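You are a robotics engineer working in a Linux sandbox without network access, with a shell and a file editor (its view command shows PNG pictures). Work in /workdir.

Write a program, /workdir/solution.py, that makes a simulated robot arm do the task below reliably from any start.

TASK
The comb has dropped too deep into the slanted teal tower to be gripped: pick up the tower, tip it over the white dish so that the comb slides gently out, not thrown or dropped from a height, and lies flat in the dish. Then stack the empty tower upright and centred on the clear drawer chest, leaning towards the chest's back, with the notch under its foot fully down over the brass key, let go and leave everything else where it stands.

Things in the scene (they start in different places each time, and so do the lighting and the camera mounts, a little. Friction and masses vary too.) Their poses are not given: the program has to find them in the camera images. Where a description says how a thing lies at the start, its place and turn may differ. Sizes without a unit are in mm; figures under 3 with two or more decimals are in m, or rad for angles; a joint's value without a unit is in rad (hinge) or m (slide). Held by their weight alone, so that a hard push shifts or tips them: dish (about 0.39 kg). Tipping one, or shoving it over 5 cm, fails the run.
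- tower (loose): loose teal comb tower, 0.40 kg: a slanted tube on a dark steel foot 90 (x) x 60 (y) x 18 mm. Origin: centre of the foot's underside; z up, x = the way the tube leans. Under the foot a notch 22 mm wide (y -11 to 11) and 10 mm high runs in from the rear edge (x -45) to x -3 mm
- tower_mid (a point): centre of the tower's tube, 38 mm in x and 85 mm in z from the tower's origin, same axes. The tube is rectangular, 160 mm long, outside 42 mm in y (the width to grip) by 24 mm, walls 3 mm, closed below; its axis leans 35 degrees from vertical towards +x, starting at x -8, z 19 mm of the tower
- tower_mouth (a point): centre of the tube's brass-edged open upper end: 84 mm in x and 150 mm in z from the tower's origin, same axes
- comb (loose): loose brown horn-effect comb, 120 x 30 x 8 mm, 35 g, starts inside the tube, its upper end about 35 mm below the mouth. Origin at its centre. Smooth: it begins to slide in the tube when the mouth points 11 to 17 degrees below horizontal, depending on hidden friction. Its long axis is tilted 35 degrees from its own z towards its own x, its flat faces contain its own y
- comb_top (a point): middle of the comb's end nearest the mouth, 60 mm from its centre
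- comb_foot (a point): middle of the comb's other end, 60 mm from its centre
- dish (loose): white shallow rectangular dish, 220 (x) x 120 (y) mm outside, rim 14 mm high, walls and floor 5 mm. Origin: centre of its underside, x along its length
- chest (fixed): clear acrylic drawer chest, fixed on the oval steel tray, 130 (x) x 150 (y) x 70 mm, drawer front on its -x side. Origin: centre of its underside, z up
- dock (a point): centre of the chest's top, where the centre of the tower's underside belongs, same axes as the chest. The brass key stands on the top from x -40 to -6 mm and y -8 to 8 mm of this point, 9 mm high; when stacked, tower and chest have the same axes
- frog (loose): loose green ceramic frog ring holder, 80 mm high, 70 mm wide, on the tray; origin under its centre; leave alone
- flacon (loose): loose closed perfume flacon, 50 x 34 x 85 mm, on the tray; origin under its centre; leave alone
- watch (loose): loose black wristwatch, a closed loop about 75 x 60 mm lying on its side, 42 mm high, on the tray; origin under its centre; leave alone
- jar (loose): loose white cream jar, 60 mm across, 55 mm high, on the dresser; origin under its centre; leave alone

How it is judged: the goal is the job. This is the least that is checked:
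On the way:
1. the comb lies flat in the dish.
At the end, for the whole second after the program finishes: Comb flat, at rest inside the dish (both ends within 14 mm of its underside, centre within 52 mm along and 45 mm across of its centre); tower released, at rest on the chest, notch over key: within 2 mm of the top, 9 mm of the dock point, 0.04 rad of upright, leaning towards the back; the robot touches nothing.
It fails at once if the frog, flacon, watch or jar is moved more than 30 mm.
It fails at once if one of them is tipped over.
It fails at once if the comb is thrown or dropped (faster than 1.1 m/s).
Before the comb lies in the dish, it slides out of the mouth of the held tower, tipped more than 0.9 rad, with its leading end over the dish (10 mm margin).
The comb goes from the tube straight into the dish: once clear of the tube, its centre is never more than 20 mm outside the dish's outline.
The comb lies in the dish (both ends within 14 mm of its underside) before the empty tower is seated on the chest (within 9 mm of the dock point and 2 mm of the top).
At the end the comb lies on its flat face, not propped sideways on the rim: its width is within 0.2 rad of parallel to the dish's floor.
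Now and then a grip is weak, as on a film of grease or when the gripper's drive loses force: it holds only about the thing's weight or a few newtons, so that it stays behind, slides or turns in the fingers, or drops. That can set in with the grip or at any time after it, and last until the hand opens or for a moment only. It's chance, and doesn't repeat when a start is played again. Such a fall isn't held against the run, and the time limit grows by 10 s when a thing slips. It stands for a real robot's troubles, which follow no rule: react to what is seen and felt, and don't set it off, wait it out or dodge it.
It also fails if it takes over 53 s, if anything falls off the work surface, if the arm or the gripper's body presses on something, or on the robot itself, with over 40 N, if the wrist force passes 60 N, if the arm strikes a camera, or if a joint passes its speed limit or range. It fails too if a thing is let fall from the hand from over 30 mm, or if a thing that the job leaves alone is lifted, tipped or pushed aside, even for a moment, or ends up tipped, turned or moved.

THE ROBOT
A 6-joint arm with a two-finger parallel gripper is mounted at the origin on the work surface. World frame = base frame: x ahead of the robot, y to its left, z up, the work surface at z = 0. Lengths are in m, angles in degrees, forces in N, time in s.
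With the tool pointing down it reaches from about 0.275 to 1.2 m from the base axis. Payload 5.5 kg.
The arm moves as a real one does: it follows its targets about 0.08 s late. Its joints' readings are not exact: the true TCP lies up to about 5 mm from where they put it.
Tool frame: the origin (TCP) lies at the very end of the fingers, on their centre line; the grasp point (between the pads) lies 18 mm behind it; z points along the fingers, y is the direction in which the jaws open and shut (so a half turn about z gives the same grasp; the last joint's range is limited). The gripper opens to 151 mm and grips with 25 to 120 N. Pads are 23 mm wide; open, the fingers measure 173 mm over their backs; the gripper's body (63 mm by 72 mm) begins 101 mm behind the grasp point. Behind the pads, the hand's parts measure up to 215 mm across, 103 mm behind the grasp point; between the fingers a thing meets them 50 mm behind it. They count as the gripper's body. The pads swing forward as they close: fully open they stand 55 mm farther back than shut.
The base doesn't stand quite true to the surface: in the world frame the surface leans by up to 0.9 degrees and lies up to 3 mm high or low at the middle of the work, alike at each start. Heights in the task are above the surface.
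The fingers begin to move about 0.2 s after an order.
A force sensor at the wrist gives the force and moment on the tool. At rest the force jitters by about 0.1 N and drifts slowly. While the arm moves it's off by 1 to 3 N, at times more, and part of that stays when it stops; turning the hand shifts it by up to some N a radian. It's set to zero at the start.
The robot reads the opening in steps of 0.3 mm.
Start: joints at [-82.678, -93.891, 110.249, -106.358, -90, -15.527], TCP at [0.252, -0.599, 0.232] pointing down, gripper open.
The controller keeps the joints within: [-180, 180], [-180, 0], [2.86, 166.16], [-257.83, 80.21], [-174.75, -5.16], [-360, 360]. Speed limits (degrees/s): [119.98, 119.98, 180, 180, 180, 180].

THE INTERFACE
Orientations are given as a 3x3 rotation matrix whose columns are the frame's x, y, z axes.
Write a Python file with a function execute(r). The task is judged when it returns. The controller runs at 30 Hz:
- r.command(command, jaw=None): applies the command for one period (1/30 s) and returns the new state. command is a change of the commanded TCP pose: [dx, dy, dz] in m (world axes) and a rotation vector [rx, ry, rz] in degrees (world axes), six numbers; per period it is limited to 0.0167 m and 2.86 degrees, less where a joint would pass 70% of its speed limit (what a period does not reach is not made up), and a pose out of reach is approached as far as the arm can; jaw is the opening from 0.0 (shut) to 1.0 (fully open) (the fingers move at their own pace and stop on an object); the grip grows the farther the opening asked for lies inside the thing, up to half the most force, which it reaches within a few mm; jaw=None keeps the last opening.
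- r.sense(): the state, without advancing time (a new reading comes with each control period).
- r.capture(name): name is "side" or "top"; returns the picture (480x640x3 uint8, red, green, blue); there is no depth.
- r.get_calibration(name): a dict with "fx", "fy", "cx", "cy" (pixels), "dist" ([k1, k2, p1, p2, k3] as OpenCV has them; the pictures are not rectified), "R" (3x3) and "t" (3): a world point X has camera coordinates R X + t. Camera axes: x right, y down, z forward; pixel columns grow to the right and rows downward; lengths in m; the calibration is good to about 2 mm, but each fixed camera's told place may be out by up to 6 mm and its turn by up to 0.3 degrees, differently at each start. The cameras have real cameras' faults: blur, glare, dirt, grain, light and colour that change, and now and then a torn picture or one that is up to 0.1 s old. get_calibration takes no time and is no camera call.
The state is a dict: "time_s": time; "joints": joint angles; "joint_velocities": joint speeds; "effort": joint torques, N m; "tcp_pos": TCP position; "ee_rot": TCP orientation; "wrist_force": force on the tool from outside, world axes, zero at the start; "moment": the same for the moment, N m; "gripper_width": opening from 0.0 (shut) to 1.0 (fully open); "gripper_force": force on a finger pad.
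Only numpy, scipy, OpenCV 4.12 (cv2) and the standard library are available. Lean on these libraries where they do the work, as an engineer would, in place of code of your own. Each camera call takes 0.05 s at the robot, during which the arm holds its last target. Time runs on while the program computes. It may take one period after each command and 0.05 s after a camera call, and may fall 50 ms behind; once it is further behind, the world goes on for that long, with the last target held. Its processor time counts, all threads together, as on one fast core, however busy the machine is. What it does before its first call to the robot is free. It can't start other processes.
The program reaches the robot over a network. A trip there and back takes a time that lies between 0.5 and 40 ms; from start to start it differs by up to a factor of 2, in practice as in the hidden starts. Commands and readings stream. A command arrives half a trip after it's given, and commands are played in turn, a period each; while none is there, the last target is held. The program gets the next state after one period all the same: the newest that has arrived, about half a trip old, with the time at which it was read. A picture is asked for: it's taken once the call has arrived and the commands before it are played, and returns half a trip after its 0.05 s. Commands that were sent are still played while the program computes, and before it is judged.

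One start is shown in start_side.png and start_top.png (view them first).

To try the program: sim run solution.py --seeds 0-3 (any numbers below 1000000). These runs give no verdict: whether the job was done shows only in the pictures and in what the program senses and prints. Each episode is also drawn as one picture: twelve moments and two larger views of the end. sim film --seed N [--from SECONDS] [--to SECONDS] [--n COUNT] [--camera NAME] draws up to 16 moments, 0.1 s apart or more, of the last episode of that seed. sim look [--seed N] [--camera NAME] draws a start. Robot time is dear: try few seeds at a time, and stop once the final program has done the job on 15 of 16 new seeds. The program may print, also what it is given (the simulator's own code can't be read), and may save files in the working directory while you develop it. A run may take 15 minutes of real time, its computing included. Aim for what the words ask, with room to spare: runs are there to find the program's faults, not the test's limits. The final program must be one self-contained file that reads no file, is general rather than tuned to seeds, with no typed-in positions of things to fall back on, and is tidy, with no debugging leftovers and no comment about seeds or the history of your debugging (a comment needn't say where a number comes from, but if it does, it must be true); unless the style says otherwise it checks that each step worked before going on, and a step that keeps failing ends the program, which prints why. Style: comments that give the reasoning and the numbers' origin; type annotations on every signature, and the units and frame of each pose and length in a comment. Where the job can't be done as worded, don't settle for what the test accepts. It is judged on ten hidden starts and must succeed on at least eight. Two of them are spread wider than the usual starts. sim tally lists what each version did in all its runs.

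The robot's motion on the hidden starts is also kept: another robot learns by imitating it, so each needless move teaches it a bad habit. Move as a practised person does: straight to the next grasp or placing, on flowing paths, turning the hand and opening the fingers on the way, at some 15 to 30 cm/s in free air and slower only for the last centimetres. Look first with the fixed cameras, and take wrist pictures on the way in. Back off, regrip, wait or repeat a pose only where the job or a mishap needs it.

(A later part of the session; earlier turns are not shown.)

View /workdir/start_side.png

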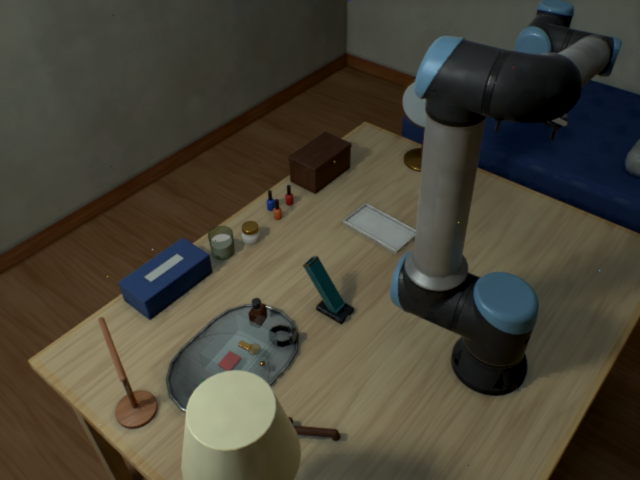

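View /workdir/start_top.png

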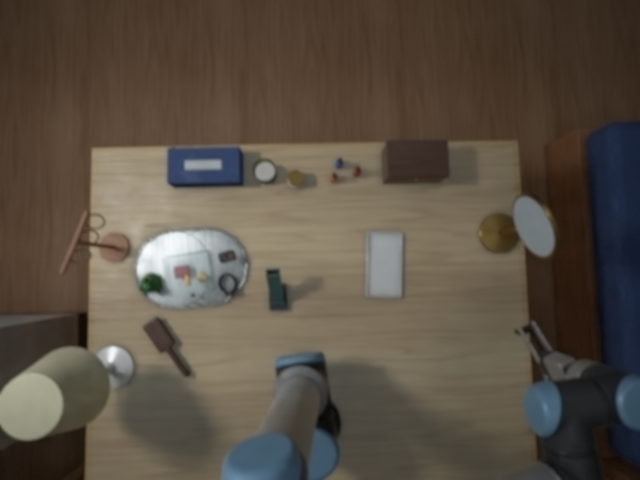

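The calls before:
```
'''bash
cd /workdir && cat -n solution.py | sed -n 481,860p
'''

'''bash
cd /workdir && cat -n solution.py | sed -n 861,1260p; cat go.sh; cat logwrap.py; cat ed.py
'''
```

```text
   481	            score += sum(sign * moved(step, sign * half * normal + spot * side) for sign in (1, -1) for spot in spots)
   482	        scores.append(score)
   483	    turn, *cell = np.unravel_index(np.argmax(scores), np.shape(scores))
   484	    for used in (views, views[:1], views[1:]):  # white on pale wood can be washed out in one of them
   485	        fit = fit_outline(used, PALE, [DISH], pose(cell_point(cell, 0), yaws[turn]), LEVEL)
   486	        if fit.support > FOUND:
   487	            break
   488	    return fit
   489	
   490	
   491	def chroma(image: Array) -> Array:
   492	    """Red minus green and green minus blue, which highlights and shadows change little."""
   493	    return image @ np.float32([[1, 0], [-1, 1], [0, -1]])
   494	
   495	
   496	def fit_marks(view: View, guess: Array, blur: float) -> Fit:
   497	    """The dock's pose, by painting the chest's marks (blurred by `blur` px) to match a picture."""
   498	
   499	    def placed(step: Array) -> Array:
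   500	        return guess @ pose((0.003 * step[0], 0.003 * step[1], 0), 0.05 * step[2])  # each unit is about 1 px
   501	
   502	    def painted(step: Array, pixels: Array, colours: Array, softness: float) -> tuple[Array, Array]:
   503	        """What the best painting leaves unexplained, and its colours: background, two slopes, the marks."""
   504	        layers = np.vstack([np.ones(len(pixels)), (pixels - pixels.mean(axis=0)).T / 20])
   505	        frame = placed(step)
   506	        for mark in MARKS:
   507	            cover = 0.5 - 0.5 * np.tanh(0.85 * hull_distance(view.project(apply(frame, mark)), pixels) / softness)
   508	            layers = np.vstack([layers * (1 - cover), cover])
   509	        paints = np.linalg.solve(layers @ layers.T + 1e-3 * np.eye(len(layers)), layers @ colours)
   510	        return colours - layers.T @ paints, paints
   511	
   512	    def misfit(step: Array, pixels: Array, colours: Array, softness: float) -> Array:
   513	        return painted(step, pixels, colours, softness)[0].ravel()
   514	
   515	    for margin in (7, 3.5):  # px around the marks: first wide to catch them, then tight
   516	        near = np.zeros(view.image.shape[:2], np.uint8)
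   517	        for mark in MARKS:
   518	            shape = cv2.convexHull(view.project(apply(guess, mark)).round().astype(np.int32))
   519	            cv2.fillConvexPoly(near, shape, 1)
   520	            cv2.polylines(near, [shape], True, 1, round(2 * margin))
   521	        pixels = np.argwhere(near)[:, ::-1]
   522	        visible = view.in_sight(pixels)
   523	        if visible.sum() <= len(pixels) / 2:
   524	            return Fit(guess, 0.0)
   525	        pixels = pixels[visible]
   526	        colours = chroma(view.image[pixels[:, 1], pixels[:, 0]])
   527	        result = least_squares(misfit, np.zeros(3), args=(pixels, colours, max(blur, margin / 3.5)),
   528	                               loss="soft_l1", f_scale=8, max_nfev=8, xtol=1e-2, ftol=1e-4)
   529	        guess = placed(result.x)
   530	    left, (ground, _, _, red, disc, _, key) = painted(np.zeros(3), pixels, colours, blur)
   531	    if red[0] < ground[0] + 5 or min(disc[1], key[1]) < ground[1] + 2:  # not red and gold: some other thing
   532	        return Fit(guess, 0.0)
   533	    grain = np.var(np.diff(left, axis=0)) / 2  # no model could explain this part
   534	    return Fit(guess, float(1 - (np.var(left) - grain) / max(np.var(colours, axis=0).mean() - grain, 1)))
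   535	
   536	
   537	MARKS_FOUND = 0.8  # share of the colour explained: mostly over 0.9 at the chest, about 0.7 at nail polish
   538	
   539	
   540	def find_dock(views: Sequence[View]) -> list[Fit]:
   541	    """The dock as each camera sees it. Red spots are tried in turn until the other marks fit too."""
   542	    red = RED_BOX.mean(axis=0)
   543	    height = DOCK_HEIGHT + red[2]
   544	    tints = [cv2.GaussianBlur(chroma(view.image), (0, 0), 1) for view in views]
   545	    redness = sum(view.plan(tint[..., 0] - tint[..., 1], height) for view, tint in zip(views, tints))
   546	    spots = peak_cells(cv2.GaussianBlur(redness, (0, 0), 3) - cv2.GaussianBlur(redness, (0, 0), 10), 4)
   547	    guesses = [[pose(cell_point(spot, height), yaw) @ pose(-red) for yaw in np.radians(np.arange(0, 360, 6))]
   548	               for spot in spots]
   549	    # Dock frame, m: three warm-coloured marks, then four places where the drawer is empty.
   550	    probes = np.array([red, GOLD_DISC.mean(axis=0), KEY.mean(axis=0), (0.045, -0.045, -0.05),
   551	                       (0.05, 0, -0.05), (-0.04, 0.05, -0.05), (0.01, -0.04, -0.05)])
   552	    points = np.array([apply(guess, probes) for row in guesses for guess in row])
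   553	    warmth = sum(sample(tint, view.project(points)) @ (1, 0.5) for view, tint in zip(views, tints))
   554	    warm, empty = warmth[:, :3], warmth[:, 3:]
   555	    scores = (warm.mean(axis=1) + warm.min(axis=1) - empty.mean(axis=1) - empty.max(axis=1)).reshape(len(spots), -1)
   556	    for spot in np.argsort(-scores.max(axis=1)):
   557	        guess = guesses[spot][scores[spot].argmax()]
   558	        fits = [fit_marks(view, guess, blur) for view, blur in zip(views, (1.0, 2.7))]  # px, fitted to pictures
   559	        if max(fit.support for fit in fits) > MARKS_FOUND:
   560	            return fits
   561	    raise Failure("the chest is not to be seen")
   562	
   563	
   564	def comb_in_dish(views: Sequence[View], dish: Array, expected: bool) -> bool:
   565	    """Whether either camera shows a brown patch of the comb's shape on the dish's floor.
   566	
   567	    Where it is `expected` after a full pour, a patch paled by glare will do.
   568	    """
   569	    faintest = 0.012 if expected else 0.04  # the comb measures 0.15 or more in a clear picture
   570	    pitch = 0.002  # m between samples, which cover the floor (dish frame) short of its rim
   571	    floor = np.array([[(x, y, 0.01) for y in np.arange(-0.048, 0.049, pitch)] for x in np.arange(-0.1, 0.101, pitch)])
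   572	    for view in views:
   573	        pixels = view.project(apply(dish, floor))
   574	        visible = view.in_sight(pixels.reshape(-1, 2)).reshape(floor.shape[:2])
   575	        if visible.mean() < 0.5:
   576	            continue
   577	        colours = sample(view.image, pixels)
   578	        red, _, blue = cv2.split(colours / np.maximum(np.percentile(colours[visible], 70, axis=0), 1))
   579	        brownness = cv2.GaussianBlur((red - blue) / (red + blue + 0.1), (0, 0), 1)
   580	        # The comb covers a sixth of the floor; its edge is where half of its own colour is left.
   581	        brown = visible & (brownness > max(0.5 * np.percentile(brownness[visible], 95), faintest)) & (blue < 0.96)
   582	        patches = cv2.findContours(ndimage.binary_opening(brown, iterations=2).astype(np.uint8),
   583	                                   cv2.RETR_EXTERNAL, cv2.CHAIN_APPROX_SIMPLE)[0]
   584	        for patch in patches:
   585	            width, length = np.sort(cv2.minAreaRect(patch)[1]) * pitch
   586	            if 0.020 < width < 0.048 and 0.085 < length < 0.140:  # 30 x 120 mm, give or take the blur
   587	                return True
   588	    return False
   589	
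   590	
   591	# ---------------------------------------------------------------------------- the arm
   592	
   593	PERIOD = 1 / 30  # s
   594	FULL_OPENING = 0.151  # m
   595	PAD_DEPTH = 0.015  # m from the TCP to the pads' middle: 18 mm, less the 3 mm they stand back at 42 mm open
   596	WRIST = np.array([0, 0, -0.40])  # tool frame, m: where the last two joints' axes meet
   597	ARM_OFFSET = 0.174  # m by which the wrist passes beside the base axis
   598	WRIST_RADIUS = 0.25  # m from the base axis: any nearer, and the elbow swings back into the lamp
   599	TURN_RADIUS = 0.25  # m of path that one radian counts for: keeps turns under the 86 deg/s limit
   600	ACCELERATION = 0.8  # m/s^2
   601	TRAVEL, EASE, CREEP = 0.30, 0.11, 0.014  # m/s: free air, last centimetres, feeling for contact
   602	FIRM_GRIP = 45.0  # N on a pad: a sound grip reads 60 or more, a weak one 31 or less
   603	JOLT = 2.0  # N of change on a pad in one period: under 1 in a sound grip, 3 or more in a slip
   604	BUMP = 20.0  # N at the wrist: the tower's weight and the errors of motion stay under 10
   605	HANGING = 1.8  # N: half the tower's weight
   606	TOUCH = 3.0  # N of change: less than the tower's weight, more than the error of a slow move
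   607	
   608	
   609	class Stop(NamedTuple):
   610	    """A point on a path."""
   611	
   612	    hand: Array  # world pose of the TCP, m
   613	    speed: float  # m/s on the way there
   614	    rounding: float = 0.0  # m before and after it over which the corner is cut
   615	
   616	
   617	def plan_track(start: Array, stops: Sequence[Stop]) -> Array:
   618	    """A flowing path, one row per period: world position (m) and the turn from `start` (rad, its axes)."""
   619	    knots = np.array([np.r_[hand[:3, 3], TURN_RADIUS * between(start, hand)[3:]]
   620	                      for hand in [start] + [stop.hand for stop in stops]])
   621	    legs = np.diff(knots, axis=0)
   622	    lengths = np.linalg.norm(legs, axis=1) + 1e-9
   623	    pieces, limits, here = [], [], knots[0]
   624	    share = np.linspace(0, 1, 30, endpoint=False)[:, None]
   625	    for i, stop in enumerate(stops):
   626	        cut = min(stop.rounding, lengths[i] / 2, lengths[i + 1] / 2) if i + 1 < len(stops) else 0
   627	        entry = knots[i + 1] - legs[i] * cut / lengths[i]
   628	        pieces.append(here + share * (entry - here))
   629	        limits.append(np.full(len(share), stop.speed))
   630	        here = entry
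   631	        if cut:  # a quadratic Bezier curve around the corner
   632	            here = knots[i + 1] + legs[i + 1] * cut / lengths[i + 1]
   633	            pieces.append((1 - share) ** 2 * entry + 2 * share * (1 - share) * knots[i + 1] + share ** 2 * here)
   634	            limits.append(np.linspace(stop.speed, stops[i + 1].speed, len(share)))
   635	    path, squares = np.vstack(pieces + [here]), np.concatenate(limits + [[0]]) ** 2
   636	    # Where the straight way takes the wrist too near the base, it is bowed outwards.
   637	    wrists = path[:, :3] + Rotation.from_rotvec(path[:, 3:] / TURN_RADIUS).apply(WRIST) @ start[:3, :3].T
   638	    radii = np.hypot(wrists[:, 0], wrists[:, 1])
   639	    bow = wrists[:, :2] * (np.maximum(min(WRIST_RADIUS, radii[0], radii[-1]) / radii, 1) - 1)[:, None]
   640	    path[:, :2] += bow
   641	    wrists[:, :2] += bow
   642	    # Near the base, a small move of the wrist swings the big joints fast. The controller drops
   643	    # whatever passes 1.47 rad/s, so the wrist's speed is held to 1.15 rad/s times its lever.
   644	    gaps = np.linalg.norm(np.diff(path, axis=0), axis=1)
   645	    levers = np.sqrt(np.maximum(np.sum(wrists[1:, :2] ** 2, axis=1) - ARM_OFFSET ** 2, 0.01))
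   646	    allowed = 1.15 * levers * (gaps + 1e-9) / (np.linalg.norm(np.diff(wrists, axis=0), axis=1) + 1e-9)
   647	    squares = np.r_[0, np.minimum(squares[1:], allowed ** 2)]
   648	    gain = 2 * ACCELERATION * np.r_[0, np.cumsum(gaps)]  # v^2 changes by at most 2 a s
   649	    speeds = np.sqrt(np.min(squares + np.abs(gain[:, None] - gain), axis=1))
   650	    times = np.r_[0, np.cumsum(2 * gaps / (speeds[1:] + speeds[:-1] + 1e-9))]
   651	    ticks = np.arange(-1, times[-1] / PERIOD + 3) * PERIOD
   652	    track = np.array([np.interp(ticks, times, column) for column in path.T]).T
   653	    track[:, 3:] /= TURN_RADIUS
   654	    return ndimage.uniform_filter1d(track, 5, axis=0, mode="nearest")  # takes the jerk out
   655	
   656	
   657	class Arm:
   658	    """Moves the hand and reports what it feels."""
   659	
   660	    def __init__(self, robot: Any) -> None:
   661	        self.robot = robot
   662	        self.state = robot.sense()
   663	        self.target = self.hand()  # world pose last commanded, m
   664	        self.opening = FULL_OPENING  # m asked of the jaws
   665	        self.previous = self.state  # the reading one period earlier
   666	        self.slipped = False  # set by any sign of a slip, until the job has dealt with it
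   667	
   668	    def hand(self) -> Array:
   669	        """World pose (m) of the TCP as the joints read it."""
   670	        out = pose(self.state["tcp_pos"])
   671	        out[:3, :3] = self.state["ee_rot"]
   672	        return out
   673	
   674	    def width(self) -> float:
   675	        """The gap (m) between the pads."""
   676	        return self.state["gripper_width"] * FULL_OPENING
   677	
   678	    def holding(self) -> bool:
   679	        """Whether the closed jaws stand on something: the tube is at least 24 mm thick."""
   680	        return self.opening == 0 and self.width() > 0.018
   681	
   682	    def firm(self) -> bool:
   683	        """Whether the grip has its full strength."""
   684	        return self.holding() and self.state["gripper_force"] > FIRM_GRIP
   685	
   686	    def steady(self) -> bool:
   687	        """Whether the grip has held without a sign of slipping."""
   688	        return self.firm() and not self.slipped
   689	
   690	    def parts(self) -> list[Array]:
   691	        """Convex shapes (world, m) around the arm and hand. The links are those of a UR10e."""
   692	        base, lift, bend = np.radians(self.state["joints"][:3])
   693	        out, left, up = pose(yaw=base)[:3, :3].T
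   694	        shoulder = 0.181 * up
   695	        elbow = shoulder + 0.613 * (np.cos(lift) * out - np.sin(lift) * up)
   696	        wrist = elbow + 0.572 * (np.cos(lift + bend) * out - np.sin(lift + bend) * up)
   697	        hand, spread = self.hand(), self.width()
   698	        body, pivot = apply(hand, np.array([(0, 0, -0.16), WRIST]))
   699	        return [capsule(shoulder, shoulder + 0.19 * left, 0.09),
   700	                capsule(shoulder + 0.176 * left, elbow + 0.176 * left, 0.065),
   701	                capsule(elbow, elbow + 0.19 * left, 0.08),
   702	                capsule(elbow + 0.039 * left, wrist + 0.039 * left, 0.05),
   703	                capsule(wrist + 0.02 * left, wrist + ARM_OFFSET * left, 0.055),
   704	                capsule(wrist + ARM_OFFSET * left, pivot, 0.06),
   705	                capsule(pivot, body, 0.052),
   706	                apply(hand, box((0, 0, -0.025), (0.026, spread + 0.034, 0.054))),
   707	                apply(hand, box((0, 0, -0.085), (0.045, spread + 0.084, 0.080)))]
   708	
   709	    def up_to(self, z: float) -> Stop:
   710	        """A stop straight above the hand, at world height z (m) or more."""
   711	        return Stop(raised(self.target, max(z - self.target[2, 3], 0.0)), 0.2, 0.04)
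   712	
   713	    def step(self, target: Array) -> None:
   714	        """Command a world pose (m) for one period."""
   715	        turn = Rotation.from_matrix(target[:3, :3] @ self.target[:3, :3].T).as_rotvec(degrees=True)
   716	        self.previous = self.state
   717	        self.state = self.robot.command(np.r_[target[:3, 3] - self.target[:3, 3], turn], self.opening / FULL_OPENING)
   718	        self.target = target
   719	        # Even the briefest slip makes the pad's force jump.
   720	        self.slipped |= not self.firm() or abs(self.state["gripper_force"] - self.previous["gripper_force"]) > JOLT
   721	
   722	    def settle(self, seconds: float) -> Array:
   723	        """Stand still; returns the wrist force (world, N) at the end."""
   724	        forces = []
   725	        for _ in range(round(seconds / PERIOD)):
   726	            self.step(self.target)
   727	            forces.append(self.state["wrist_force"])
   728	        # What the controller could not reach is not made up, so take up any gap that is left.
   729	        gap = between(self.target, self.hand())
   730	        if np.linalg.norm(gap[:3]) > 0.005 or np.linalg.norm(gap[3:]) > 0.02:
   731	            self.target = self.hand()
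   732	        return np.mean(forces[-3:], axis=0)
   733	
   734	    def close(self) -> None:
   735	        """Close the jaws until they have stopped."""
   736	        self.opening = 0.0
   737	        widths = []
   738	        for _ in range(45):  # 1.5 s: a full stroke takes 1.2
   739	            self.step(self.target)
   740	            widths.append(self.width())
   741	            if len(widths) > 10 and widths[-4] - widths[-1] < 0.001:  # they start only after 0.2 s
   742	                return
   743	
   744	    def open(self, opening: float) -> None:
   745	        """Open the jaws to `opening` (m), waiting only until the pads are well off the tube."""
   746	        self.opening = opening
   747	        for _ in range(30):
   748	            self.step(self.target)
   749	            if self.width() > opening - 0.02:
   750	                return
   751	        raise Failure("the jaws do not open")
   752	
   753	    def follow(self, stops: Sequence[Stop], sound: Callable[[], bool] | None = None,
   754	               touched: Callable[[], bool] | None = None) -> bool:
   755	        """Run through the stops. Returns whether `touched` ended the move early.
   756	
   757	        A bump, or a grip that is no longer `sound`, raises a Mishap once the arm stands.
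   758	        """
   759	        start = self.target
   760	        track = plan_track(start, stops)
   761	        limit = max(BUMP, np.linalg.norm(self.state["wrist_force"]) + 8)  # N: a move may ease a load it finds
   762	
   763	        def at(index: float) -> Array:
   764	            row = [np.interp(index, np.arange(len(track)), column) for column in track.T]
   765	            out = start @ nudge((0, 0, 0, *row[3:]))
   766	            out[:3, 3] = row[:3]
   767	            return out
   768	
   769	        for i in range(len(track)):
   770	            self.step(at(i))
   771	            if touched and touched():
   772	                self.step(at(i - 3))  # the arm runs that late: go back to where it touched
   773	                return True
   774	            if np.linalg.norm(self.state["wrist_force"]) > limit:
   775	                for back in range(1, 9):
   776	                    self.step(at(i - back))
   777	                raise Mishap("the hand or the tower bumped into something")
   778	            if sound and not sound():
   779	                for ahead in np.cumsum(np.linspace(1, 0, 7)[1:]):  # a sudden stop would fling the tower
   780	                    self.step(at(i + ahead))
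   781	                raise Mishap("the grip gave way")
   782	        return False
   783	
   784	    def lower(self, above: Array, bottom: Array, gap_known: bool) -> bool:
   785	        """Move the TCP by way of one world pose (m) down to another; True if the tower touches first."""
   786	        hanging = self.state["wrist_force"][2]
   787	
   788	        def touched() -> bool:
   789	            return min(self.state["wrist_force"][2], self.previous["wrist_force"][2]) - hanging > TOUCH
   790	
   791	        return self.follow([Stop(above, 0.05 if gap_known else CREEP, 0.002), Stop(bottom, CREEP)], touched=touched)
   792	
   793	
   794	# ---------------------------------------------------------------------------- the job
   795	
   796	def grasp(up_tube: float, degrees: float, through: Sequence[float], jaws: Sequence[float]) -> Array:
   797	    """TCP pose in the tower frame (m) with the pads on the tube, `up_tube` (m) from its middle.
   798	
   799	    The fingers point down the tube, turned by `degrees` towards the direction `through`; the
   800	    jaws close along `jaws`. Both directions are in the tube's frame.
   801	    """
   802	    z = np.sin(np.radians(degrees)) * np.array(through) - (0, 0, np.cos(np.radians(degrees)))
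   803	    out = pose((0, 0, up_tube))
   804	    out[:3, :3] = np.c_[np.cross(jaws, z), jaws, z]
   805	    return TUBE_FRAME @ out @ pose((0, 0, PAD_DEPTH))
   806	
   807	
   808	# The working grasp is low on the tube, near the centre of mass, the fingertips 14 mm over the
   809	# foot. At 55 degrees to the tube the hand leans 20 back at the start and is 30 above level when
   810	# pouring. The steeper second grasp keeps the wrist off the base when the tower stands near it.
   811	WORKING_GRASPS = tuple(grasp(-0.038, degrees, (1, 0, 0), (0, -1, 0)) for degrees in (55, 47))
   812	# These serve only to stand a fallen tower up: from either side, off its back, from by the base.
   813	RESCUE_GRASPS = (grasp(0.0, 48, (0, 1, 0), (1, 0, 0)), grasp(0.0, 48, (0, -1, 0), (1, 0, 0)),
   814	                 grasp(0.055, 30, (-1, 0, 0), (0, -1, 0)), grasp(0.045, 25, (1, 0, 0), (0, -1, 0)))
   815	RUN_IN = pose((0, 0, -0.14))  # tool frame, m: from this far back the fingers come straight in
   816	HALF_TURN = pose(yaw=np.pi)  # tool frame: gives the same grasp
   817	READY = 0.074  # m of opening: 16 mm a side around the tube, and still clear of a frog close by
   818	
   819	POUR_SLOPE = 25  # degrees below level: the comb slides by 17 at the latest
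   820	LIP_HEIGHT = DISH_FLOOR + 0.011  # m, dish frame: low for a soft landing, yet twice the arm's error
   821	LOW_CARRY = 0.040  # m under the foot: clears the dish's 14 mm rim as the foot swings round
   822	HIGH_CARRY = 0.120  # m under the foot: 30 mm over the flacon on its tray
   823	HOVER = 0.020  # m from the chest's top to the foot while it is measured: 11 mm over the key
   824	# Dock frame x and y (m) at which to try the notch. It is open to the rear, so there is room
   825	# forward but only 3 mm backward; the sideways steps are less than its 6 mm of play.
   826	SEATS = ((0.002, 0), (0.003, 0), (0.004, 0), (0.005, 0.004), (0.005, -0.004), (0.005, 0.008), (0.005, -0.008))
   827	ATTEMPTS = 6
   828	
   829	
   830	def reachable(hand: Array) -> bool:
   831	    """Whether the TCP can take a world pose (m) with the wrist off the table and off the base."""
   832	    return hand[2, 2] < -np.cos(np.radians(73)) and np.hypot(*apply(hand, WRIST)[:2]) > WRIST_RADIUS
   833	
   834	
   835	def usable(grasps: Sequence[Array], tower: Array) -> list[Array]:
   836	    """Those grasps (tower frame, m) that the arm can run in on with the tower at a world pose (m)."""
   837	    return [on_tower for on_tower in grasps if reachable(tower @ on_tower) and reachable(tower @ on_tower @ RUN_IN)]
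   838	
   839	
   840	def within(frame: Array, point: Array, half_x: float, half_y: float) -> bool:
   841	    """Whether a world point (m) is over a rectangle (half sizes, m) centred on a pose."""
   842	    x, y, _ = apply(np.linalg.inv(frame), point)
   843	    return abs(x) < half_x and abs(y) < half_y
   844	
   845	
   846	class Job:
   847	    """The steps of the task and what is known between them."""
   848	
   849	    def __init__(self, robot: Any) -> None:
   850	        self.robot = robot
   851	        self.arm = Arm(robot)
   852	        self.parked = self.arm.target  # world pose (m) of the TCP with the whole scene in view
   853	        # The top camera starts with 4 px of slack: its mounting error at the surface.
   854	        self.views = [camera(robot.get_calibration("side"), 0.0), camera(robot.get_calibration("top"), 4.0)]
   855	        self.tower, self.dish, self.dock = self.survey()  # world poses, m
   856	        self.home = self.tower  # world pose (m) of a place known to be free
   857	        self.held: Array | None = None  # the tower's pose in the tool frame (m) while it is gripped
   858	        self.unsure = False  # whether it has slipped since `held` was last measured
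   859	        self.missed = False  # whether the last grasp found nothing where the tower was seen
   860	        self.poured = False  # whether the comb is taken to be out
```

```text
   861	        self.pours = 0  # pours that left the comb in the tube
   862	
   863	    # -- seeing
   864	
   865	    def look(self, count: int = 1) -> list[View]:
   866	        """New pictures from both cameras, each the mean of `count`."""
   867	        self.views = [view.showing([self.robot.capture(name) for _ in range(count)], self.arm.parts())
   868	                      for view, name in zip(self.views, ("side", "top"))]
   869	        return self.views
   870	
   871	    def survey(self) -> tuple[Array, Array, Array]:
   872	        """Correct the cameras' mounting and find the world poses (m) of the tower, dish and dock."""
   873	        for _ in range(3):
   874	            side, top = self.look(2)
   875	            # The robot's own base shows how far out the side camera is, which can be 15 mm.
   876	            base = fit_outline([replace(side, covers=(side.project(COLUMN),))], DARK, [FLANGE], np.eye(4),
   877	                               (0.02, 0.02, 0, 0, 0, 0))
   878	            if base.support > FOUND:
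   879	                side = side.anchored(base.frame[:3, 3], np.zeros(3))
   880	            tower = find_standing_tower(side, top)
   881	            above = fit_outline([replace(top, slack=0.0)], DARK, TOWER, tower.frame, LEVEL)
   882	            if above.support > FOUND:
   883	                top = replace(top.anchored(above.frame[:3, 3], tower.frame[:3, 3]), slack=0.7)
   884	            dish = find_dish([side, top])
   885	            if min(tower.support, dish.support) > FOUND:
   886	                break
   887	        else:
   888	            raise Failure(f"the {'tower' if tower.support <= FOUND else 'dish'} is not to be seen")
   889	        from_side, from_top = find_dock([side, top])
   890	        dock = from_side if from_side.support > MARKS_FOUND else from_top  # the side view is the sharper
   891	        if from_top.support > MARKS_FOUND:  # the cameras must agree best at the key
   892	            key = KEY.mean(axis=0)
   893	            top = replace(top.anchored(apply(from_top.frame, key), apply(dock.frame, key)), slack=0.7)
   894	        self.views = [side, top]
   895	        return tower.frame, dish.frame, dock.frame
   896	
   897	    def measure_held(self) -> bool:
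   898	        """Update the tower's pose in the hand from the latest pictures; False if it does not show."""
   899	        hand = self.arm.hand()
   900	        expected = hand @ self.held
   901	        fit = fit_outline(self.views, DARK, TOWER, expected, SLIPPED)
   902	        change = between(expected, fit.frame)
   903	        if not self.unsure and fit.support > FOUND and abs(change[2]) < 0.012 and abs(change[4]) < 0.06:
   904	            fit = fit_outline(self.views, DARK, TOWER, expected, HELD)  # no slip: the height is known better
   905	        elif fit.support < 0.7:
   906	            wide = find_held_tower(self.views, expected, hand)
   907	            fit = wide if wide.support > fit.support + 0.1 else fit
   908	        if fit.support <= FOUND:
   909	            return False
   910	        if tilt(expected) < np.radians(30):
   911	            self.held, self.unsure = np.linalg.inv(hand) @ fit.frame, False
   912	        else:  # tipped, it is half hidden: take only what a slip can change, and measure again later
   913	            self.held = self.held @ nudge(between(expected, fit.frame) * (1, 0, 1, 0, 1, 0))
   914	        return True
   915	
   916	    def grounded(self, tower: Array) -> Array:
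   917	        """A loose tower's world pose (m) with its height, which the cameras give poorly, put right."""
   918	        corners = apply(tower, np.vstack(TOWER))
   919	        lowest = corners[corners[:, 2].argmin()]
   920	        floor = surface(lowest[1])
   921	        if within(self.dock, lowest, 0.065, 0.075):
   922	            floor = self.dock[2, 3]
   923	        elif within(self.dish, lowest, 0.11, 0.06) or within(self.dock, lowest, 0.12, 0.18):
   924	            floor += DISH_FLOOR  # the tray's floor is about as thick
   925	        if abs(floor - lowest[2]) > 0.008:
   926	            return tower
   927	        return fit_outline(self.views, DARK, TOWER, raised(tower, floor - lowest[2]), (0.01, 0.01, 0, 0.02, 0.02, 0.05)).frame
   928	
   929	    def relocate(self) -> None:
   930	        """Find the tower after the hand has parted with it, moving aside if the arm may be hiding it."""
   931	        for aside in (True,) if self.missed else (False, True):
   932	            if aside:
   933	                self.arm.follow([self.arm.up_to(0.27), Stop(self.parked, TRAVEL)])  # m: over a stacked tower
   934	            self.arm.settle(0.2)
   935	            fit = find_loose_tower(self.look())
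   936	            if fit.support > (FOUND if aside else 0.7):
   937	                dish = fit_outline(self.views, PALE, [DISH], self.dish, LEVEL)  # a fall may have moved it
   938	                dish = dish if dish.support > FOUND else find_dish(self.views)
   939	                if dish.support > FOUND:
   940	                    self.dish = dish.frame
   941	                self.tower, self.poured = self.grounded(fit.frame), comb_in_dish(self.views, self.dish, False)
   942	                self.missed = False
   943	                return
   944	        raise Failure("the tower is not to be seen after the mishap")
   945	
   946	    # -- carrying
   947	
   948	    def hand_for(self, tower: Array) -> Array:
   949	        """The TCP's world pose (m) that brings the held tower to a world pose (m)."""
   950	        return tower @ np.linalg.inv(self.held)
   951	
   952	    def carried(self) -> Array:
   953	        """The held tower's commanded world pose (m)."""
   954	        return self.arm.target @ self.held
   955	
   956	    def pouring(self, x: float, z: float, slope: float) -> Array:
   957	        """The TCP's world pose (m) with the lip at x, z (dish frame, m), `slope` degrees below level."""
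   958	        return self.hand_for(self.dish @ pose((x, 0, z), 0, np.radians(90 + slope) - LEAN) @ pose(-LIP))
   959	
   960	    def at_dish(self) -> bool:
   961	        """Whether the held tower is tipped along the dish with its lip low over it."""
   962	        tower = self.carried()
   963	        lip = apply(tower, LIP)
   964	        along = tower[:3, 1] @ self.dish[:3, 1] > np.cos(np.radians(30))
   965	        return along and tilt(tower) > np.radians(60) and lip[2] < 0.07 and within(self.dish, lip, 0.11, 0.06)
   966	
   967	    def over_tray(self, a: Array, b: Array) -> bool:
   968	        """Whether the foot passes over the things on the tray between two world poses (m)."""
   969	        # They stand within 80 and 150 mm of the dock; the foot adds its own half size.
   970	        return any(within(self.dock, p, 0.135, 0.19) for p in np.linspace(a[:3, 3], b[:3, 3], 20))
   971	
   972	    def lifted(self, height: float) -> Stop:
   973	        """A stop straight above, with the tower's lowest corner at least `height` (m) over the surface."""
   974	        tower = self.carried()
   975	        gap = apply(tower, np.vstack(TOWER))[:, 2].min() - surface(tower[1, 3])
   976	        return Stop(raised(self.arm.target, max(height + self.doubt() - gap, 0.0)), 0.18, 0.03)
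   977	
   978	    def doubt(self) -> float:
   979	        """Extra height (m) to keep while the tower may hang lower than was last measured."""
   980	        return 0.03 if self.unsure else 0.0
   981	
   982	    def free_spot(self) -> Array:
   983	        """World pose (m) for standing the tower: the first free place on the way to where it stood."""
   984	        for x, y, _ in np.linspace(self.carried()[:3, 3], self.home[:3, 3], 20):
   985	            spot = pose((x, y, surface(y)), heading(self.home))
   986	            # The dish's and the tray's half sizes plus room for the foot and the fingers.
   987	            taken = within(self.dish, spot[:3, 3], 0.18, 0.13) or within(self.dock, spot[:3, 3], 0.20, 0.27)
   988	            if not taken and usable(WORKING_GRASPS[:1], spot):
   989	                return spot
   990	        return self.home
   991	
   992	    # -- steps
   993	
   994	    def take(self, on_tower: Array) -> None:
   995	        """Grip the tower with the TCP at a pose in its frame (m), and check the grip."""
   996	        arm = self.arm
   997	        twins = [self.tower @ on_tower, self.tower @ on_tower @ HALF_TURN]
   998	        hand = twins[np.argmin([np.linalg.norm(between(arm.target, twin)[3:]) for twin in twins])]
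   999	        back = hand @ RUN_IN
  1000	        back[2, 3] = max(back[2, 3], 0.16)  # m: the fingers pass well over the things on the tray
  1001	        stops = [Stop(back, TRAVEL, 0.08), Stop(hand @ pose((0, 0, -0.03)), 0.2, 0.01), Stop(hand, EASE)]
  1002	        offset = between(hand, arm.target)
  1003	        if np.hypot(*offset[:2]) < 0.03 and np.linalg.norm(offset[3:]) < 0.3:  # already in line
  1004	            stops = stops[1:]
  1005	        else:  # come round over the tower's top
  1006	            stops.insert(0, arm.up_to(apply(self.tower, TOWER[0])[:, 2].max() + 0.03))
  1007	        arm.opening, self.missed = READY, True
  1008	        arm.follow(stops)
  1009	        for _ in range(2):
  1010	            arm.close()
  1011	            if arm.firm():
  1012	                # The jaws have centred the tube, so this picture ties the cameras to the pads' plane.
  1013	                fit = fit_outline(self.look(), DARK, TOWER, self.tower, HELD)
  1014	                self.held = np.linalg.inv(arm.hand()) @ (fit.frame if fit.support > FOUND else self.tower)
  1015	                self.unsure = self.missed = arm.slipped = False
  1016	                return
  1017	            if not arm.holding():
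  1018	                break
  1019	            print("The grip is weak; gripping again.")
  1020	            arm.open(READY)
  1021	        raise Mishap("the fingers did not get a firm hold")
  1022	
  1023	    def pick(self) -> None:
  1024	        """Take the tower in the working grasp, standing it up first if it has fallen out of reach."""
  1025	        if not usable(WORKING_GRASPS, self.tower):
  1026	            rescues = usable(RESCUE_GRASPS, self.tower)
  1027	            if not rescues:
  1028	                raise Failure("the tower lies where the hand cannot take it")
  1029	            self.take(rescues[np.argmin([(self.tower @ on_tower)[2, 2] for on_tower in rescues])])  # the steepest
  1030	            self.put_down()
  1031	            self.relocate()
  1032	            if not usable(WORKING_GRASPS, self.tower):
  1033	                raise Mishap("the tower did not stay standing")
  1034	        self.take(usable(WORKING_GRASPS, self.tower)[0])
  1035	        fallen = np.linalg.norm(between(self.home, self.tower)[3:]) > np.radians(45)
  1036	        if fallen and not self.at_dish():  # right it on the spot, so that the comb stays in
  1037	            height = HIGH_CARRY if self.over_tray(self.tower, self.tower) else LOW_CARRY
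  1038	            level = pose((*self.tower[:2, 3], surface(self.tower[1, 3]) + height), heading(self.home))
  1039	            self.arm.follow([self.lifted(height - 0.02), Stop(self.hand_for(level), TRAVEL)], self.arm.steady)
  1040	
  1041	    def pour(self) -> None:
  1042	        """Bring the mouth to the dish's middle and tip it until the comb has slid onto the floor."""
  1043	        if self.pours == 3:
  1044	            raise Failure("the comb does not come out into the dish")
  1045	        slope = POUR_SLOPE + 7 * self.pours  # steeper if it stuck before
  1046	        # The tube arrives level, where the comb cannot slide yet. Its foot hangs 54 mm lower than
  1047	        # the mouth then, so the lip comes down only as the tipping lifts the foot.
  1048	        # From 10 degrees on it tips at about 12 degrees a second, so that the comb gathers little speed.
  1049	        stops = [Stop(self.pouring(0, 0.080, -2), TRAVEL, 0.04), Stop(self.pouring(0, 0.035, 10), 0.14, 0.01),
  1050	                 Stop(self.pouring(0, LIP_HEIGHT, 17), 0.055, 0.005), Stop(self.pouring(0, LIP_HEIGHT, slope), 0.06)]
  1051	        if self.at_dish():
  1052	            stops = stops[2 if tilt(self.carried()) < np.radians(72) else 3:]
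  1053	        elif self.over_tray(self.carried(), self.dish):
  1054	            stops = [self.lifted(HIGH_CARRY), Stop(raised(stops[0].hand, 0.1), TRAVEL, 0.04)] + stops
  1055	        else:
  1056	            stops = [self.lifted(LOW_CARRY + 0.01)] + stops
  1057	        self.arm.follow(stops, self.arm.steady)
  1058	        self.arm.settle(0.3)  # the time the comb takes to run out
  1059	        self.poured = True
  1060	
  1061	    def carry_to_chest(self) -> None:
  1062	        """Draw the tube back off the comb, right the tower and bring it just over the key."""
  1063	        stops = []
  1064	        if self.at_dish():  # backing off low lets the comb's tail down onto the floor
  1065	            stops = [Stop(self.pouring(-0.085, LIP_HEIGHT + 0.002, POUR_SLOPE), EASE, 0.01),
  1066	                     Stop(self.pouring(-0.085, 0.10 + self.doubt(), 15), 0.25, 0.05)]
  1067	        elif not within(self.dock, self.carried()[:3, 3], 0.02, 0.02):
  1068	            stops = [self.lifted(HIGH_CARRY if self.over_tray(self.carried(), self.carried()) else LOW_CARRY)]
  1069	        seat = self.dock @ pose((*SEATS[0], 0))
  1070	        high = self.hand_for(raised(seat, HIGH_CARRY - DOCK_HEIGHT + self.doubt()))
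  1071	        way = (stops[-1].hand if stops else self.arm.target)[:3, 3] - high[:3, 3]
  1072	        distance = np.hypot(way[0], way[1])
  1073	        if distance > 0.02:  # upright and at full height 0.25 m before the dock, where the tray begins
  1074	            before = pose((*way[:2] * min(0.25 / distance, 0.7), 0)) @ high
  1075	            stops += [Stop(before, TRAVEL, 0.08), Stop(high, TRAVEL, 0.025)]
  1076	        stops.append(Stop(self.hand_for(raised(seat, HOVER + self.doubt())), 0.15))
  1077	        self.arm.follow(stops, self.arm.steady if self.arm.firm() else self.arm.holding)
  1078	
  1079	    def line_up(self) -> None:
  1080	        """Check the comb and measure the tower over the key, going round again after a large correction."""
  1081	        for _ in range(3):
  1082	            self.arm.settle(0.2)  # the arm's lag, and a picture may be 0.1 s old
  1083	            if not self.arm.holding():
  1084	                raise Mishap("the tower fell out of the hand")
  1085	            if not any(comb_in_dish(self.look(count), self.dish, True) for count in (1, 3)):
  1086	                self.poured, self.pours = False, self.pours + 1
  1087	                raise Mishap("the comb is not in the dish")
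  1088	            before = self.held
  1089	            self.unsure |= self.arm.slipped
  1090	            if not self.measure_held():
  1091	                continue
  1092	            change = between(before, self.held)
  1093	            if np.linalg.norm(change[:3]) < 0.012 and np.linalg.norm(change[3:]) < 0.1:
  1094	                return
  1095	            hover = self.hand_for(self.dock @ pose((*SEATS[0], HOVER + 0.01)))
  1096	            if not reachable(hover):
  1097	                raise Mishap("the tower has turned too far in the fingers")
  1098	            self.arm.follow([Stop(hover, EASE)], self.arm.holding)
  1099	        print("The cameras do not show the tower well over the key; seating it by feel.")
  1100	
  1101	    def seat(self) -> None:
  1102	        """Lower the tower until it stands on the chest's top and not on the key."""
  1103	        arm = self.arm
  1104	        for x, y in SEATS:
  1105	            above, bottom = (self.hand_for(self.dock @ pose((x, y, z))) for z in (KEY_HEIGHT + 0.004, -0.010))
  1106	            arm.slipped = False
  1107	            if not arm.lower(above, bottom, not self.unsure) or not arm.holding():
  1108	                raise Mishap("the tower did not come to rest on the chest")
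  1109	            if arm.slipped:  # the hand's height says nothing now; the pictures after letting go will tell
  1110	                return
  1111	            # The top reads 0 and the key 9 mm. The limit is nearer the top, because a foot that
  1112	            # misses the notch after a slip has mostly been measured too low.
  1113	            height = between(self.dock, arm.hand() @ self.held)[2]
  1114	            if height < 0.0035:
  1115	                return
  1116	            print("The foot stands on the key; shifting it.")
  1117	            arm.settle(0.2)
  1118	            # With the height known from the touch, the pictures give the rest.
  1119	            on_key = raised(arm.hand() @ self.held, KEY_HEIGHT - height)
  1120	            fit = fit_outline(self.look(), DARK, TOWER, on_key, HELD)
  1121	            self.held = np.linalg.inv(arm.hand()) @ (fit.frame if fit.support > FOUND else on_key)
  1122	            arm.follow([Stop(raised(arm.target, 0.004), 0.05)])
  1123	        raise Failure("the notch does not find the key")
  1124	
  1125	    def let_go(self) -> None:
  1126	        """Open the jaws and draw the fingers back along their own line."""
  1127	        self.held = None
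  1128	        self.arm.open(READY)
  1129	        self.arm.follow([Stop(self.arm.target @ pose((0, 0, -0.10)), 0.22)])
  1130	
  1131	    def stacked(self, tower: Array) -> bool:
  1132	        """Whether a world pose (m) of the tower is seated. Resting on the key tilts it by 0.1 rad."""
  1133	        error = between(self.dock, tower)
  1134	        return np.hypot(*error[:2]) < 0.008 and abs(error[2]) < 0.006 and tilt(tower) < 0.06 and abs(error[5]) < 0.2
  1135	
  1136	    def check_stacked(self) -> None:
  1137	        """Make sure from the pictures that the released tower is seated."""
  1138	        for _ in range(2):
  1139	            self.arm.settle(0.1)
  1140	            fit = fit_outline(self.look(), DARK, TOWER, self.dock, (0.005, 0.005, 0.001, 0.05, 0.05, 0.05))
  1141	            if fit.support > FOUND and self.stacked(fit.frame):
  1142	                return
  1143	        raise Mishap("the tower does not stand right on the chest")
  1144	
  1145	    def present(self) -> None:
  1146	        """Hold the tower upright over a free part of the surface and measure it there."""
  1147	        spot = self.free_spot()
  1148	        height = HIGH_CARRY if self.over_tray(self.carried(), spot) else LOW_CARRY
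  1149	        above = self.hand_for(raised(spot, height + self.doubt()))
  1150	        if not reachable(above):
  1151	            raise Failure("the tower has turned too far in the fingers to be stood up")
  1152	        self.arm.follow([self.lifted(height), Stop(above, 0.25)], self.arm.holding)
  1153	        self.remeasure()
  1154	
  1155	    def remeasure(self) -> bool:
  1156	        """Stand still and find how the tower has come to sit in the fingers."""
  1157	        self.arm.settle(0.2)
  1158	        self.unsure, self.arm.slipped = True, False
  1159	        self.look()
  1160	        return self.measure_held()
  1161	
  1162	    def put_down(self) -> None:
  1163	        """Stand the held tower on a free part of the surface and let go."""
  1164	        gap = between(self.free_spot(), self.carried())
  1165	        if np.hypot(*gap[:2]) > 0.02 or tilt(self.carried()) > 0.5:
  1166	            self.present()
  1167	        x, y, z = self.carried()[:3, 3]
  1168	        spot = pose((x, y, surface(y)), heading(self.carried()))
  1169	        above = raised(spot, min(0.015, z - surface(y)))
  1170	        # Should it touch nothing, the tower has stayed behind, and opening is right all the same.
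  1171	        self.arm.lower(self.hand_for(above), self.hand_for(raised(spot, -0.015)), not self.unsure)
  1172	        self.let_go()
  1173	
  1174	    def workable(self) -> bool:
  1175	        """Whether the tower sits in the fingers well enough to finish the job."""
  1176	        pads = apply(np.linalg.inv(self.held @ TUBE_FRAME), np.array([0, 0, -PAD_DEPTH]))  # tube frame, m
  1177	        hands = [self.hand_for(self.dock)] + ([] if self.poured else [self.pouring(0, LIP_HEIGHT, POUR_SLOPE)])
  1178	        jaws_across = abs(self.held[1, 1]) > 0.9
  1179	        return jaws_across and abs(pads[0]) < 0.016 and pads[2] < 0 and all(reachable(hand) for hand in hands)
  1180	
  1181	    def recover(self) -> None:
  1182	        """After a mishap, get back to a state from which the steps can go on."""
  1183	        arm = self.arm
  1184	        load = -arm.settle(0.1)[2]  # N
  1185	        # A tower that no longer hangs on the wrist rests on something, and would be dragged.
  1186	        if self.held is not None and arm.holding() and load > HANGING:
  1187	            seen = self.remeasure()
  1188	            if not seen and not self.poured and not self.at_dish():
  1189	                self.present()  # the way to the dish is too low to take blind
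  1190	            if arm.firm() and self.workable():
  1191	                return
  1192	            if self.poured and self.over_tray(self.carried(), self.carried()) and reachable(self.hand_for(self.dock)):
  1193	                return  # over the tray, the chest is the nearest place to put it
  1194	            self.put_down()
  1195	        elif arm.opening == 0 or arm.target[2, 3] < 0.1:
  1196	            self.let_go()
  1197	        self.relocate()
  1198	
  1199	    def run(self) -> None:
  1200	        """Do the job, taking it up again after each mishap."""
  1201	        for attempt in range(ATTEMPTS):
  1202	            try:
  1203	                if attempt:
  1204	                    self.recover()
  1205	                if self.held is None:
  1206	                    if self.poured and self.stacked(self.tower):
  1207	                        return
  1208	                    self.pick()
  1209	                if not self.poured:
  1210	                    self.pour()
  1211	                self.carry_to_chest()
  1212	                self.line_up()
  1213	                self.seat()
  1214	                self.let_go()
  1215	                self.check_stacked()
  1216	                return
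  1217	            except Mishap as mishap:
  1218	                print(f"Mishap at {self.arm.state['time_s']:.1f} s: {mishap}.")
  1219	        raise Failure(f"{ATTEMPTS} attempts went wrong")
  1220	
  1221	
  1222	def execute(r: Any) -> None:
  1223	    """Entry point."""
  1224	    try:
  1225	        Job(r).run()
  1226	        print("Done: the comb lies in the dish and the tower is seated on the chest.")
  1227	    except Failure as failure:
  1228	        print(f"Stopped: {failure}.")
# usage: go.sh seeds [fault]
f=dev_$1.py; (cat solution.py; echo "FAULT=${2:-None}"; echo "$3"; cat logwrap.py) > $f; sim run $f --seeds $1 | grep -v "printed\|^[0-9]* run"; rm $f

_execute = execute
def execute(r):
    import pickle, time, traceback
    np.set_printoptions(precision=1, suppress=True, linewidth=200)
    U = np.array([1000] * 3 + [57.3] * 3)
    L = dict(states=[], pics=[], cal={n: r.get_calibration(n) for n in ('side', 'top')})
    cur = dict(step='', t0=0, until=-1, fired=False, job=None, dead=False)
    def trace(name, after=None):
        old = getattr(Job, name)
        def new(self, *a):
            cur['job'] = self
            if name in ('pour', 'carry_to_chest', 'seat', 'take'): cur.update(step=name, t0=r.sense()['time_s'])
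            before = getattr(self, 'held', None)
            out = old(self, *a)
            if after: print('%5.1f' % r.sense()['time_s'], name, after(self, before, out, a))
            return out
        setattr(Job, name, new)
    def w(T): return between(np.eye(4), T) * U
    trace('survey', lambda s, b, o, a: [w(T)[[0, 1, 5]] for T in o])
    trace('measure_held', lambda s, b, o, a: (o, between(b, s.held) * U))
    trace('relocate', lambda s, b, o, a: (w(s.tower), s.poured))
    trace('seat', lambda s, b, o, a: between(s.dock, s.arm.hand() @ s.held) * U)
    trace('stacked', lambda s, b, o, a: (bool(o), between(s.dock, a[0]) * U))
    trace('put_down', lambda *a: '')
    for n in ('pour', 'carry_to_chest', 'take'): trace(n)
    class P:
        def command(s, c, jaw=None):
            t = r.sense()['time_s']
            if FAULT and not cur['fired'] and cur['step'] == FAULT[0] and t - cur['t0'] > FAULT[1]:
                cur.update(fired=True, until=t + FAULT[2]); print('%5.1f' % t, 'INJECT', FAULT)
            if t < cur['until'] and jaw == 0: jaw = FAULT[3] / 151
            st = r.command(c, jaw); L['states'].append((np.array(c), jaw, st)); return st
        def sense(s): return r.sense()
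        def get_calibration(s, n): return r.get_calibration(n)
        def capture(s, n):
            im = r.capture(n); L['pics'].append((n, r.sense(), im)); return im
    try: _execute(P())
    except Exception: print(traceback.format_exc())
    name = f"data/r{time.time():.2f}.pkl"; print(name)
    pickle.dump(L, open(name, 'wb'))
_minrect = cv2.minAreaRect
def _mr(p):
    o = _minrect(p)
    if max(o[1]) > 30: print('   comb x %.0f y %.0f size' % (o[0][1] * 2 - 100, o[0][0] * 2 - 48), np.round(np.sort(o[1]) * 2))
    return o
cv2.minAreaRect = _mr
s=open('solution.py').read()
def rep(a,b):
    global s
    assert s.count(a)==1,(s.count(a),a)
    s=s.replace(a,b)
def span(a,b,new):
    global s
    i=s.index(a);j=s.index(b,i);s=s[:i]+new+s[j:]
def done(): open('solution.py','w').write(s)
```

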